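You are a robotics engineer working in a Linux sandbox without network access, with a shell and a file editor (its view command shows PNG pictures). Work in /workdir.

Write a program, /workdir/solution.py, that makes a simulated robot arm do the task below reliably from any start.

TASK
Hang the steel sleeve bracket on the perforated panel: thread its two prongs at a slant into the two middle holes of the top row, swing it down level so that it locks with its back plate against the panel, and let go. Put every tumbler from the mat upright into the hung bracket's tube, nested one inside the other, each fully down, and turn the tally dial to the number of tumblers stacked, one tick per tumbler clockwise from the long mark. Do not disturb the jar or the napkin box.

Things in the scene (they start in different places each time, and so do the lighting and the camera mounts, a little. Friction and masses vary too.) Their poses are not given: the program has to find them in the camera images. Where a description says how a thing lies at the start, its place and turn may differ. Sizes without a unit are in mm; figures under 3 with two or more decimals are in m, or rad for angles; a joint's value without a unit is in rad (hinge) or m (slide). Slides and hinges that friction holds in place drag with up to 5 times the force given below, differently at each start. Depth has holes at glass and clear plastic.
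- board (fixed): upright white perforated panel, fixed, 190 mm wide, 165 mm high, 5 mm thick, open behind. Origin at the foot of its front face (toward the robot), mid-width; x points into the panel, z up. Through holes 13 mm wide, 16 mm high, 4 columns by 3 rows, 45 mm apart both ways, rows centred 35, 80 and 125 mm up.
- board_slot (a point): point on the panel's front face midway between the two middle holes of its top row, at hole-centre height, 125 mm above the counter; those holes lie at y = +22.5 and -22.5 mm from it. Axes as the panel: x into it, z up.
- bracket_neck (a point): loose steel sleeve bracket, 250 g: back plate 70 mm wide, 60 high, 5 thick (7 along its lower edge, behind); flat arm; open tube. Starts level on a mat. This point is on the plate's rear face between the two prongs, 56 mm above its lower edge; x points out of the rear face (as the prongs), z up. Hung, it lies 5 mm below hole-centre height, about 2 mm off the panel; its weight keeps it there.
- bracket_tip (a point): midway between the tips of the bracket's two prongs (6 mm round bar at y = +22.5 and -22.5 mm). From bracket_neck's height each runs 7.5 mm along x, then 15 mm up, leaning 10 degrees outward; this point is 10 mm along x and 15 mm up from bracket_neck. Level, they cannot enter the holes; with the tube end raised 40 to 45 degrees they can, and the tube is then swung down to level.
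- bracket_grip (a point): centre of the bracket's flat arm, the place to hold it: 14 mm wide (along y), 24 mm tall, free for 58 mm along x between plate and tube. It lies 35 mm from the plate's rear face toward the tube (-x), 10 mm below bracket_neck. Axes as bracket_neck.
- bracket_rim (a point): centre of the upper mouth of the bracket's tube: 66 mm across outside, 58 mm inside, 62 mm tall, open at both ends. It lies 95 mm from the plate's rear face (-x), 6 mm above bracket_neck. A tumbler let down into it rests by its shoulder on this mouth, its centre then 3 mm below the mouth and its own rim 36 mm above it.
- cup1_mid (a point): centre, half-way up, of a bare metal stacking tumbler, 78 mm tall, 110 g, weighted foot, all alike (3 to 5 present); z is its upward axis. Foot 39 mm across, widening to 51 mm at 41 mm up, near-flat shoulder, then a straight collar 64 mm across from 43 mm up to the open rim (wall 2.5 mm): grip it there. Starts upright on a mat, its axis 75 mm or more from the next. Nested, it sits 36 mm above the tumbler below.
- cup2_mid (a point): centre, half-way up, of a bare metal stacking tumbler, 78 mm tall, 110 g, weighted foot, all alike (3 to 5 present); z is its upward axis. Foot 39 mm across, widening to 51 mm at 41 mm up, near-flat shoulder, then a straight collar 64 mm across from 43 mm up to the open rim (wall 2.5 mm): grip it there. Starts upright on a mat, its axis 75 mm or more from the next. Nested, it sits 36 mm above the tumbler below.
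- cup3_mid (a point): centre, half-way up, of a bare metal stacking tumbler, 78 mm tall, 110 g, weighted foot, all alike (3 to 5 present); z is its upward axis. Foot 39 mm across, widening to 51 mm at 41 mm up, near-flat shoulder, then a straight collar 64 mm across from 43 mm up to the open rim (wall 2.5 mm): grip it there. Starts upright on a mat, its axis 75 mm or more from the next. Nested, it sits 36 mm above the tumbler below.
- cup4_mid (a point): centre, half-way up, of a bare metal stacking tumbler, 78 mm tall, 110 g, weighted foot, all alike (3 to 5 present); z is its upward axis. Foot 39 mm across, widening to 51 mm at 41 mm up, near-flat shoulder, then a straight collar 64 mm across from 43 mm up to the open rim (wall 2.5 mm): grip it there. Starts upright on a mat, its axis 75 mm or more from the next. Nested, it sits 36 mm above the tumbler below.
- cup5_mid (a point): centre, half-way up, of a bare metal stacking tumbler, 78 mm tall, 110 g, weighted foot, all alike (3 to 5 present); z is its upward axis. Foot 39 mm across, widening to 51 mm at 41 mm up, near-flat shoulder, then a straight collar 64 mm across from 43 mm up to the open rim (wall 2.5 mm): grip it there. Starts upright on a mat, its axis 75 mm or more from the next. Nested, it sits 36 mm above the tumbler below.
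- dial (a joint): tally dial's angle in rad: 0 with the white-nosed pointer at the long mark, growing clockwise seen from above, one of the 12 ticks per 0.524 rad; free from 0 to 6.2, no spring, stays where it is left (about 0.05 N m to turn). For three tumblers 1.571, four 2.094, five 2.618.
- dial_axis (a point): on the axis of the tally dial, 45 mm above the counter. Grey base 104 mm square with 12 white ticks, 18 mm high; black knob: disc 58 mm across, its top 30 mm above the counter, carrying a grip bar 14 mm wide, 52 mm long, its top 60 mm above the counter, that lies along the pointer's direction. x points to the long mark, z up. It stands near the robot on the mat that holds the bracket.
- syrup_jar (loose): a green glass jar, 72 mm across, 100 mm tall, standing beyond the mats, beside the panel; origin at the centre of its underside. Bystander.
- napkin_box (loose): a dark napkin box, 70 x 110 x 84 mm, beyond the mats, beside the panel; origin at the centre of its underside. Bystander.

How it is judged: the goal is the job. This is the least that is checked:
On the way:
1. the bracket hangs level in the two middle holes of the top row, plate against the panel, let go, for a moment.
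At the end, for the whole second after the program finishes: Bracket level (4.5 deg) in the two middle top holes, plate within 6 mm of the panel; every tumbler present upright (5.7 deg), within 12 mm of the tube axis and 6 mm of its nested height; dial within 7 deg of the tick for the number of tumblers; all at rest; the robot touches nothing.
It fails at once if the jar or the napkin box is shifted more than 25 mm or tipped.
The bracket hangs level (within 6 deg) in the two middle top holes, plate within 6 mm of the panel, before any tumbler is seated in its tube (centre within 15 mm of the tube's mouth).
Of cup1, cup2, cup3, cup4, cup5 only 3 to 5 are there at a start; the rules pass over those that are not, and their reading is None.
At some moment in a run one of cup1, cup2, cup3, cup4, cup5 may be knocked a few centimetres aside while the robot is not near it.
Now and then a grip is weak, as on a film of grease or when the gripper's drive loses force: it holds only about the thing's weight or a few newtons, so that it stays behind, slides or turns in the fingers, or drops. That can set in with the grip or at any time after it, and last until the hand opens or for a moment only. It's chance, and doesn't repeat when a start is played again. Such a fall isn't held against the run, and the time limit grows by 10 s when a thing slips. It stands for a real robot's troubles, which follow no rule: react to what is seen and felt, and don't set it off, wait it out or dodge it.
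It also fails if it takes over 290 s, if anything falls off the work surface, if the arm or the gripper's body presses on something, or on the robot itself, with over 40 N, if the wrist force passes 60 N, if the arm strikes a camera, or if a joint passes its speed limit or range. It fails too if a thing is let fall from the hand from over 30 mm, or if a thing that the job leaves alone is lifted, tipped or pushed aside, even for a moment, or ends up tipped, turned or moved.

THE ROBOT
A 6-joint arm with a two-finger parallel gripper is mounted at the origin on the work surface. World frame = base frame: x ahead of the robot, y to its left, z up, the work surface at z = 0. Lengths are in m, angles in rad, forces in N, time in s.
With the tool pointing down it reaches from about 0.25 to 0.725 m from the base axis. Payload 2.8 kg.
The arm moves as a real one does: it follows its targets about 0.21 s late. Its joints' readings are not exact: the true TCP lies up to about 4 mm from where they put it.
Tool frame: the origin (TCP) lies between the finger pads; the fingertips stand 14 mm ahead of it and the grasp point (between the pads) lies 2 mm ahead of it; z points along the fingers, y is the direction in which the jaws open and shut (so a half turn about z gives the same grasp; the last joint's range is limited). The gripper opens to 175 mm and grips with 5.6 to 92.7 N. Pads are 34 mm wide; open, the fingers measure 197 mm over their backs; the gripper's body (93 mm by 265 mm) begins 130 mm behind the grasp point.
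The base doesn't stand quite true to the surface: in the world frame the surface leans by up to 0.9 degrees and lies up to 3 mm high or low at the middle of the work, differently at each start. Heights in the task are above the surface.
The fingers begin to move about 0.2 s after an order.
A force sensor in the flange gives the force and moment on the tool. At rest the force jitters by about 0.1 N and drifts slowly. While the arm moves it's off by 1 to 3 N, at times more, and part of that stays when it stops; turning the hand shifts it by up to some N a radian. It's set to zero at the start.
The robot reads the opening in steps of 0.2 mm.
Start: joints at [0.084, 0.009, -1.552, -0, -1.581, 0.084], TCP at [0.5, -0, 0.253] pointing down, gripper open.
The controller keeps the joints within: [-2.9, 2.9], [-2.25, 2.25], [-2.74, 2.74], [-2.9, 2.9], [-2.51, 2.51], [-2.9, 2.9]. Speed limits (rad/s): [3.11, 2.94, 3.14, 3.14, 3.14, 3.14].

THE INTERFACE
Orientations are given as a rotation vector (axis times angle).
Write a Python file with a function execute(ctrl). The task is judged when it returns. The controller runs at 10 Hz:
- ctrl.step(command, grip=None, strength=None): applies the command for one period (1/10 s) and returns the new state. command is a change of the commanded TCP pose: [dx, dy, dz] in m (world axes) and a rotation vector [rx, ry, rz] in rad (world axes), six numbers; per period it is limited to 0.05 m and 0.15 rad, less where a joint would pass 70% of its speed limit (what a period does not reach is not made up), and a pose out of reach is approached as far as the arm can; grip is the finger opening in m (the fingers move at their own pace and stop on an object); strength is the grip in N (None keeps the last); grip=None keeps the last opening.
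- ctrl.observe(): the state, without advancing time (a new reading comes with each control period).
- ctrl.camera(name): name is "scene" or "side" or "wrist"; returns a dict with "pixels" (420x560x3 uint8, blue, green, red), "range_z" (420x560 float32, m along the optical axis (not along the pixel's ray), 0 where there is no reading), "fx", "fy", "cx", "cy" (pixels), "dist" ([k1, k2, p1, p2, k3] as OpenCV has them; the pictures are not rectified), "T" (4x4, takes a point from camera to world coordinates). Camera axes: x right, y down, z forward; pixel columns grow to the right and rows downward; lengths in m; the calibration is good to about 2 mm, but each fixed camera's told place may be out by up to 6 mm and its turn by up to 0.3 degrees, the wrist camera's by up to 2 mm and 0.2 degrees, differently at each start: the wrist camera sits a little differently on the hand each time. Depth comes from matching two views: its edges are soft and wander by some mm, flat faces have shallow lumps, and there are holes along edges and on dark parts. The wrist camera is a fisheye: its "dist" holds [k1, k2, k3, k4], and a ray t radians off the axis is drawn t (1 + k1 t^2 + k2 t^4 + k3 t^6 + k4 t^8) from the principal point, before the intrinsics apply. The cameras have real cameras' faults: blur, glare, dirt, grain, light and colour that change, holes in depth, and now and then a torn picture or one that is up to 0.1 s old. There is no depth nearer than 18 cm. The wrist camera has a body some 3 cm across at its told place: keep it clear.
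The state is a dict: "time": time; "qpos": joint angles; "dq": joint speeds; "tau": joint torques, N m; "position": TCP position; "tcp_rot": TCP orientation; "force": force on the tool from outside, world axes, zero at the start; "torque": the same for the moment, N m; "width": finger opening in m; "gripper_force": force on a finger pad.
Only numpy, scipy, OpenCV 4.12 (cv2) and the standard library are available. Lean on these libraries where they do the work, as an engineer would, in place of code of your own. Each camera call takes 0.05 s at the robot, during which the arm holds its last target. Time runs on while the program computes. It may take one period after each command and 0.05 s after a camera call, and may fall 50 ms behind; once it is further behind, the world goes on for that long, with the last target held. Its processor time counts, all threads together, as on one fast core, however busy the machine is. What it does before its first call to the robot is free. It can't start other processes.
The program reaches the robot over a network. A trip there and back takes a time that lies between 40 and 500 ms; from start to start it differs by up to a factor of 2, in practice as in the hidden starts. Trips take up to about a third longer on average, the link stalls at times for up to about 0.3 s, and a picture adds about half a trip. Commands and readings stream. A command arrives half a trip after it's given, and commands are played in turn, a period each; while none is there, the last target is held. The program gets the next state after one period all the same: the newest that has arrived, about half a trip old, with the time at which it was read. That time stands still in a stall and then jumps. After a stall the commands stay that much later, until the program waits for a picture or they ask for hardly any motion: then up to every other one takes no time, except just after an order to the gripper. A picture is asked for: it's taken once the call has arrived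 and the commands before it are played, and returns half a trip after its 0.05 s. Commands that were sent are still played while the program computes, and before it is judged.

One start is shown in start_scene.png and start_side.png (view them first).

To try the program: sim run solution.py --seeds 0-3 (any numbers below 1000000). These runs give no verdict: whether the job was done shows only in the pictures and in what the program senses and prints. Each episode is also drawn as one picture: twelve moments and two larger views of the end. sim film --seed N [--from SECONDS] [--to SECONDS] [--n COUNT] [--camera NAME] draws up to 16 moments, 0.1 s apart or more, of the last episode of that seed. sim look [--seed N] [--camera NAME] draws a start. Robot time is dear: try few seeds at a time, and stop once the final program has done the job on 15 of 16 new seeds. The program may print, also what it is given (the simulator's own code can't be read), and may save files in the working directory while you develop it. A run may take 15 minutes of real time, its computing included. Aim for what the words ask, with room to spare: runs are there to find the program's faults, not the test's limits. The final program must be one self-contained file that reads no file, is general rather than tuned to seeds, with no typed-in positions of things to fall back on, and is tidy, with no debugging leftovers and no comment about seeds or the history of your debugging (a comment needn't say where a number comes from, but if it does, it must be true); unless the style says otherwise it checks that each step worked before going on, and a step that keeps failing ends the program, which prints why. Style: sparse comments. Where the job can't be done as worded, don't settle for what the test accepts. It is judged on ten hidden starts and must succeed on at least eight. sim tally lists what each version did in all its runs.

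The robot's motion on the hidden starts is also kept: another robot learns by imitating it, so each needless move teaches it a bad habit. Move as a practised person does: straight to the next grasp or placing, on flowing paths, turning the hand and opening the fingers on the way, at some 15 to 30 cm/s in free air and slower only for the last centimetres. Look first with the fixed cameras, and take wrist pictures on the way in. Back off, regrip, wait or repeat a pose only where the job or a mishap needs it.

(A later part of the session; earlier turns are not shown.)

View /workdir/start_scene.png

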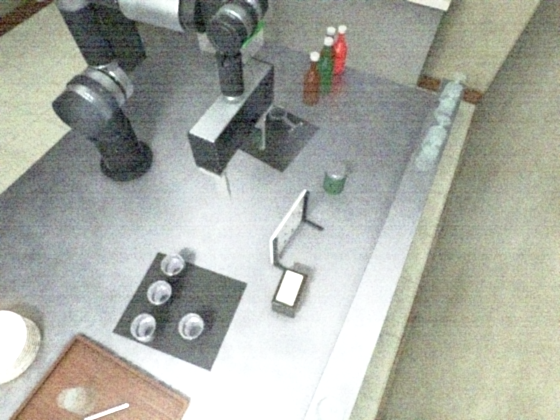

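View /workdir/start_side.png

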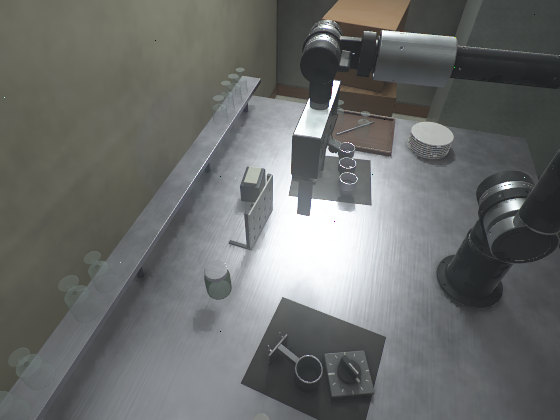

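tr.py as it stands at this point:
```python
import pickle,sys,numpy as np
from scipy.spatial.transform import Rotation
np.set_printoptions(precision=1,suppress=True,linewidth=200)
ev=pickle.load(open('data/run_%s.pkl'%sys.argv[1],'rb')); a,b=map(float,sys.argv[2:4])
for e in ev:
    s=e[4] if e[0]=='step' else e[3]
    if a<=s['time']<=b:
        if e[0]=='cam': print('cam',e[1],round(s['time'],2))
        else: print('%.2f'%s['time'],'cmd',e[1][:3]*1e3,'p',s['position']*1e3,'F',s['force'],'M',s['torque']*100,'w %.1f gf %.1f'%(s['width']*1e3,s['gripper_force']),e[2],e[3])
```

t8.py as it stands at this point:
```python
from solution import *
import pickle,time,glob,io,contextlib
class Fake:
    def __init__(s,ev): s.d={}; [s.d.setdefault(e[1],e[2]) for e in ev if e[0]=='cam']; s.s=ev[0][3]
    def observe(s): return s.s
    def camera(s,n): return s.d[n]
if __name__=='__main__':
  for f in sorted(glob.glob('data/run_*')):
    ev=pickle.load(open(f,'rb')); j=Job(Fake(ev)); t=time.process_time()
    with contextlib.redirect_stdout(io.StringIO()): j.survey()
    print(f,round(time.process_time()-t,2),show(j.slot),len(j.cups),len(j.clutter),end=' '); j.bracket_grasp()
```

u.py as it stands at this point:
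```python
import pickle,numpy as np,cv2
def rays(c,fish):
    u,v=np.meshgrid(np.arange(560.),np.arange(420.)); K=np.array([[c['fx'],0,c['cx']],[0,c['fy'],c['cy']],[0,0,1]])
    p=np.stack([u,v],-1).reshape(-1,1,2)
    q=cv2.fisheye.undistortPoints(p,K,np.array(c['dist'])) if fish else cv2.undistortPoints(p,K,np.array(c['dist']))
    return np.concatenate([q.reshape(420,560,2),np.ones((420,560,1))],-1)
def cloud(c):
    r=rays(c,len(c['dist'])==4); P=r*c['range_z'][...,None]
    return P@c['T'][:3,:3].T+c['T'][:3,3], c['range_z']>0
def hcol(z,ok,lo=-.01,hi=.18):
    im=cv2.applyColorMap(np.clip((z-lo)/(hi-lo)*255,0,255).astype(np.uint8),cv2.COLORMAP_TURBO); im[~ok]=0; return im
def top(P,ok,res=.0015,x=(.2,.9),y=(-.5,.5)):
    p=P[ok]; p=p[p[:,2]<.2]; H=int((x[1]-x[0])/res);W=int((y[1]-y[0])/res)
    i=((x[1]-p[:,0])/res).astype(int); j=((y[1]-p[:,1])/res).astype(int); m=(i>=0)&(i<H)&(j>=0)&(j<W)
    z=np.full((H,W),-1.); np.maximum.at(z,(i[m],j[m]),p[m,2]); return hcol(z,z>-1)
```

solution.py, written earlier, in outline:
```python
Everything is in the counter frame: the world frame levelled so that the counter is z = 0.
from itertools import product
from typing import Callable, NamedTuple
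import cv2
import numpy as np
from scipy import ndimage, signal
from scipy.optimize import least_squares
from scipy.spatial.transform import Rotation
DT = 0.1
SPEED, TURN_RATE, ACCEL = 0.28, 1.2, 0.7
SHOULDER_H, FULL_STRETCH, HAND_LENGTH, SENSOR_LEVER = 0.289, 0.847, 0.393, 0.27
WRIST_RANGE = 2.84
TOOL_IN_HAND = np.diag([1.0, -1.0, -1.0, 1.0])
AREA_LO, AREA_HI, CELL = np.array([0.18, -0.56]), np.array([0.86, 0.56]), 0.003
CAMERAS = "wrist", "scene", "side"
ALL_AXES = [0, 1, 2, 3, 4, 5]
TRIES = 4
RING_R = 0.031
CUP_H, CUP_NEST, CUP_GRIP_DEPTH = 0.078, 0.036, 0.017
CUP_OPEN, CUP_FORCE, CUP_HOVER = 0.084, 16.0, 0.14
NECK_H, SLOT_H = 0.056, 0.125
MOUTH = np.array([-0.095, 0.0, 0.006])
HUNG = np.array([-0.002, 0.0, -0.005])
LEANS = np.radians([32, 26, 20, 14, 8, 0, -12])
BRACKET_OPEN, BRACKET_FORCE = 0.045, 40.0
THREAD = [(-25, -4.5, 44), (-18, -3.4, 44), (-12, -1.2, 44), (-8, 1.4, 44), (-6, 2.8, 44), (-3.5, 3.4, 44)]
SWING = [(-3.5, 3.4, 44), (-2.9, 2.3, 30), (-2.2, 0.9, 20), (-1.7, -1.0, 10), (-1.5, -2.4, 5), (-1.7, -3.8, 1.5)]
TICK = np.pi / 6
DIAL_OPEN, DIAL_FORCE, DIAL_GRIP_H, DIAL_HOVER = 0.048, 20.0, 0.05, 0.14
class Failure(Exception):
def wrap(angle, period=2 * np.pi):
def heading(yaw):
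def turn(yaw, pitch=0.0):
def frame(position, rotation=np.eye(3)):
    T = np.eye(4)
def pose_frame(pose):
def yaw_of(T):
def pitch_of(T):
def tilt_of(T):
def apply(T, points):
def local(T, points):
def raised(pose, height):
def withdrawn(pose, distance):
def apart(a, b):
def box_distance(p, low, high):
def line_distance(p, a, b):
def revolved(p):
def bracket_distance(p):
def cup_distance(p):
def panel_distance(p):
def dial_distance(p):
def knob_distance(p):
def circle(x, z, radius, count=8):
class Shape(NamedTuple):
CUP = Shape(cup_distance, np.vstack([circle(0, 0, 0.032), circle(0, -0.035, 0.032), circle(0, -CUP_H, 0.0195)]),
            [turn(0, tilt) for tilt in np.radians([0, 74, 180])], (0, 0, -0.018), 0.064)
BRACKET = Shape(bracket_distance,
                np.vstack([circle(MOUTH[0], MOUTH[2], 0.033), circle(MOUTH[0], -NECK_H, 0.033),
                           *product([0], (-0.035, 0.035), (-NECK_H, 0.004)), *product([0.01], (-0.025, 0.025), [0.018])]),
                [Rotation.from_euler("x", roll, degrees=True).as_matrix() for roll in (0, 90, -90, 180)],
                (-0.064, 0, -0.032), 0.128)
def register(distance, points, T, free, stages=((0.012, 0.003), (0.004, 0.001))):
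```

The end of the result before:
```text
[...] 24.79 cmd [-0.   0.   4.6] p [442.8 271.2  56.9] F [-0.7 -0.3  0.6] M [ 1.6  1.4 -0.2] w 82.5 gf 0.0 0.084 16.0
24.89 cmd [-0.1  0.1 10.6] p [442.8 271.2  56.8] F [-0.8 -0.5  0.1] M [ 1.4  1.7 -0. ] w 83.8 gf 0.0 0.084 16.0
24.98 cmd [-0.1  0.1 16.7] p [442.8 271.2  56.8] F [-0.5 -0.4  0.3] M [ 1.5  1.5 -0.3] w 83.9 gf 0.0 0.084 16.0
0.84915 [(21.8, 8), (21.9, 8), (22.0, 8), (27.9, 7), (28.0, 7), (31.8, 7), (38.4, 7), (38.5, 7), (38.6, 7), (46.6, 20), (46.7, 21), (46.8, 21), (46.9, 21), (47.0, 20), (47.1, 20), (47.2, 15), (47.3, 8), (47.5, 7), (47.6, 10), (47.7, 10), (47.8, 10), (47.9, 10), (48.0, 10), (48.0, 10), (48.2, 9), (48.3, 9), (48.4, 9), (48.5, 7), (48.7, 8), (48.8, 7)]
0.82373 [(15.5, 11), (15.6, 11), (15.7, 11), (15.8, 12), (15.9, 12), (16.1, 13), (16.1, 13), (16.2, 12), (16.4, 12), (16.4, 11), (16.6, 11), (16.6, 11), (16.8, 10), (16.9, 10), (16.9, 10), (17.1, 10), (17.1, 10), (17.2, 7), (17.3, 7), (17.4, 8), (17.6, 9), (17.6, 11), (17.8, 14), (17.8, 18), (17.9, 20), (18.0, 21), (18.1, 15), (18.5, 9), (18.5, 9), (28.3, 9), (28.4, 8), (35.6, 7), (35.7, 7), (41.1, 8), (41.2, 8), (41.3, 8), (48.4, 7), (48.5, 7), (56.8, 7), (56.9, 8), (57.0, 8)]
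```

```bash
cd /workdir; python3 tr.py 0.84915 27.4 29.4 | cut -c1-120; cat > t11.py <<'E'
from t8 import *
import solution
ims=[]
for f in sorted(glob.glob('data/run_*')):
    ev=pickle.load(open(f,'rb')); j=Job(Fake(ev))
    with contextlib.redirect_stdout(io.StringIO()): j.survey()
    out={}
    for e in ev:
        if e[0]!='cam': continue
        j.arm.state=e[3]; v=j.arm.view(e[1],e[2]); P=v.standing()
        for r in find_rings(P):
            near=around(P,r['centre'],.04); near=near[near[:,2]<.11]
            T=frame([*r['centre'],CUP_H]); d=np.abs(cup_distance(local(T,near)))
            inner=near[apart(near,r['centre'])<.024]
            box=apart(j.clutter,r['centre']).min()<.02
            k=(e[1],'BOX' if box else 'tube' if r['top']<.064 else 'cup')
            out.setdefault(k,[]).append((round(np.mean(d<.006),2),round(np.mean(inner[:,2]<.045)*len(inner)/len(near),2) if len(inner) else 0,round(r['share'],2),round(r['top']*1e3)))
            if box and len(ims)<3:
                from u import hcol,cloud
                Q,ok=cloud(e[2]); ims.append(np.vstack([e[2]['pixels'][:300],hcol(Q[...,2],ok)[:300]]))
    print(f[9:16],*['%s %d min%s max%s'%('/'.join(k),len(v),np.min(v,0).tolist(),np.max(v,0).tolist()) for k,v in out.items() if k[1]!='tube'],sep='\n   ')
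cv2.imwrite('pics/z.png',np.hstack(ims))
E
python3 t11.py
```

View /workdir/pics/z.png

```text
27.49 cmd [0. 0. 0.] p [ 577.4 -195.3   63.6] F [0.1 0.5 0.2] M [-3.  -1.1 -0.4] w 81.1 gf 0.0 0.0 16.0
27.59 cmd [0. 0. 0.] p [ 577.6 -195.3   62.9] F [-0.4  2.2  3.5] M [49.8  5.2 -4.8] w 62.7 gf 15.6 0.0 16.0
27.69 cmd [0. 0. 0.] p [ 577.6 -195.4   62.9] F [-0.8  0.4  3.8] M [18.8 17.   0.1] w 62.7 gf 16.0 0.0 16.0
27.79 cmd [ 0.  -0.   4.8] p [ 577.6 -195.4   62.9] F [-1.1  0.6  6.9] M [28.6 30.4  1. ] w 62.7 gf 16.0 0.0 16.0
27.89 cmd [ 0.1 -0.1 11.1] p [ 577.7 -195.4   62.9] F [-1.3  0.4  7. ] M [30.6 33.   1. ] w 62.7 gf 16.0 0.0 16.0
27.99 cmd [ 0.2 -0.2 17.4] p [ 577.7 -195.4   62.9] F [-1.2  0.6  7.3] M [31.  33.3  1.5] w 62.7 gf 16.0 0.0 16.0
28.09 cmd [-0.8  3.9 23.2] p [ 577.4 -195.3   63. ] F [ 1.  -0.2 -2.2] M [ -3.7 -13.3  -0.5] w 62.7 gf 16.0 0.0 16.0
28.19 cmd [-3.1 13.5 22.5] p [ 575.2 -194.7   68. ] F [-1.6 -0.2 -2.8] M [1.2 4.8 0.3] w 62.7 gf 16.0 0.0 16.0
28.29 cmd [-4.5 19.1 17.9] p [ 576.  -194.9   82.9] F [ 0.1  1.2 -2.8] M [-4.9 -6.3 -0.5] w 62.2 gf 12.3 0.0 16.0
28.39 cmd [-5.  21.  15.5] p [ 576.4 -194.   103.2] F [ 0.4 -0.5 -3.2] M [-16.6  -8.1  -0.2] w 62.1 gf 11.9 0.0 16.0
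28.49 cmd [-5.  21.1 15.4] p [ 575.  -186.6  124.3] F [ 0.9 -1.3 -0.2] M [-15.1  -5.5   0.9] w 16.2 gf 0.0 0.0 16.0
28.58 cmd [ 0. -0.  5.] p [ 572.4 -173.8  142.7] F [-0.3 -0.8 -0.9] M [-7.9 -1.4 -1.2] w 2.3 gf 0.0 0.0 16.0
28.69 cmd [ 0. -0.  5.] p [ 569.7 -154.3  163.7] F [-0.4  0.1 -0.5] M [-4.3 -7.  -1.6] w 0.5 gf 0.0 0.0 16.0
28.79 cmd [0. 0. 0.] p [ 565.7 -135.7  179.7] F [-0.2  1.1 -0.4] M [20.6  0.3  1.5] w 0.5 gf 0.0 0.084 16.0
28.89 cmd [0. 0. 0.] p [ 562.5 -124.5  189.7] F [0.7 1.2 1.2] M [15.8 -0.8  1.4] w 0.5 gf 0.0 0.084 16.0
28.99 cmd [0. 0. 0.] p [ 559.5 -120.1  193.7] F [-0.   0.   0.2] M [6.  3.  1.3] w 0.5 gf 0.0 0.084 16.0
29.09 cmd [0. 0. 0.] p [ 558.9 -118.9  196.2] F [ 0.1 -0.7 -0.5] M [ 2.4 -2.9  1.6] w 3.3 gf 0.0 0.084 16.0
29.19 cmd [0. 0. 0.] p [ 558.9 -118.4  197.6] F [-0.6 -1.1 -0.4] M [ 1.3 -3.3  2.1] w 23.9 gf 0.0 0.084 16.0
0.82373
   side/cup 4 min[0.92, 0.26, 1.0, 69.0] max[0.93, 0.3, 1.0, 71.0]
   scene/cup 4 min[0.87, 0.12, 0.67, 70.0] max[0.92, 0.22, 0.96, 70.0]
   wrist/cup 26 min[0.96, 0.09, 0.75, 74.0] max[0.99, 0.31, 1.0, 78.0]
0.83547
   side/cup 2 min[0.89, 0.05, 1.0, 70.0] max[0.9, 0.14, 1.0, 72.0]
   scene/cup 4 min[0.92, 0.23, 0.96, 68.0] max[0.93, 0.29, 1.0, 69.0]
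   wrist/cup 23 min[0.77, 0.0, 0.79, 66.0] max[0.99, 0.27, 1.0, 77.0]
0.83788
   scene/cup 4 min[0.9, 0.26, 1.0, 68.0] max[0.93, 0.27, 1.0, 69.0]
   side/cup 3 min[0.81, 0.03, 0.71, 68.0] max[0.87, 0.22, 0.88, 71.0]
   wrist/cup 14 min[0.91, 0.0, 0.62, 74.0] max[0.98, 0.21, 1.0, 76.0]
0.84828
   scene/cup 15 min[0.83, 0.21, 1.0, 66.0] max[0.94, 0.29, 1.0, 70.0]
   wrist/cup 65 min[0.56, 0.0, 0.75, 65.0] max[0.98, 0.31, 1.0, 77.0]
   side/cup 10 min[0.82, 0.02, 0.62, 69.0] max[0.93, 0.2, 1.0, 73.0]
   scene/BOX 1 min[0.53, 0.04, 0.62, 77.0] max[0.53, 0.04, 0.62, 77.0]
0.84915
   side/cup 1 min[0.89, 0.22, 0.96, 69.0] max[0.89, 0.22, 0.96, 69.0]
   scene/cup 4 min[0.87, 0.26, 1.0, 67.0] max[0.92, 0.31, 1.0, 70.0]
   wrist/cup 33 min[0.95, 0.01, 0.88, 74.0] max[0.98, 0.3, 1.0, 77.0]
0.85086
   side/cup 3 min[0.84, 0.01, 0.62, 70.0] max[0.91, 0.18, 1.0, 73.0]
   scene/cup 4 min[0.9, 0.24, 1.0, 67.0] max[0.94, 0.3, 1.0, 70.0]
   wrist/cup 15 min[0.92, 0.11, 0.62, 74.0] max[0.99, 0.29, 1.0, 77.0]
0.85169
   side/cup 3 min[0.79, 0.03, 0.67, 70.0] max[0.92, 0.17, 1.0, 72.0]
   scene/cup 5 min[0.88, 0.26, 1.0, 66.0] max[0.92, 0.32, 1.0, 70.0]
   wrist/cup 51 min[0.72, 0.0, 0.62, 74.0] max[0.99, 0.35, 1.0, 77.0]
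0.85331
   side/cup 6 min[0.92, 0.23, 1.0, 69.0] max[0.94, 0.27, 1.0, 71.0]
   scene/cup 5 min[0.88, 0.13, 0.96, 69.0] max[0.91, 0.2, 1.0, 72.0]
   wrist/cup 24 min[0.78, 0.0, 0.62, 67.0] max[0.99, 0.29, 1.0, 77.0]
   wrist/BOX 2 min[0.39, 0.0, 0.71, 81.0] max[0.61, 0.0, 0.71, 81.0]
0.86068
   scene/cup 3 min[0.89, 0.16, 1.0, 68.0] max[0.91, 0.24, 1.0, 70.0]
   side/cup 3 min[0.92, 0.21, 1.0, 69.0] max[0.93, 0.24, 1.0, 71.0]
   wrist/cup 9 min[0.96, 0.09, 1.0, 75.0] max[0.98, 0.28, 1.0, 77.0]
0.87390
   side/cup 6 min[0.85, 0.01, 0.62, 68.0] max[0.92, 0.2, 0.96, 71.0]
   scene/cup 10 min[0.89, 0.23, 1.0, 67.0] max[0.93, 0.31, 1.0, 70.0]
   wrist/cup 55 min[0.45, 0.01, 0.62, 66.0] max[0.98, 0.28, 1.0, 78.0]
```

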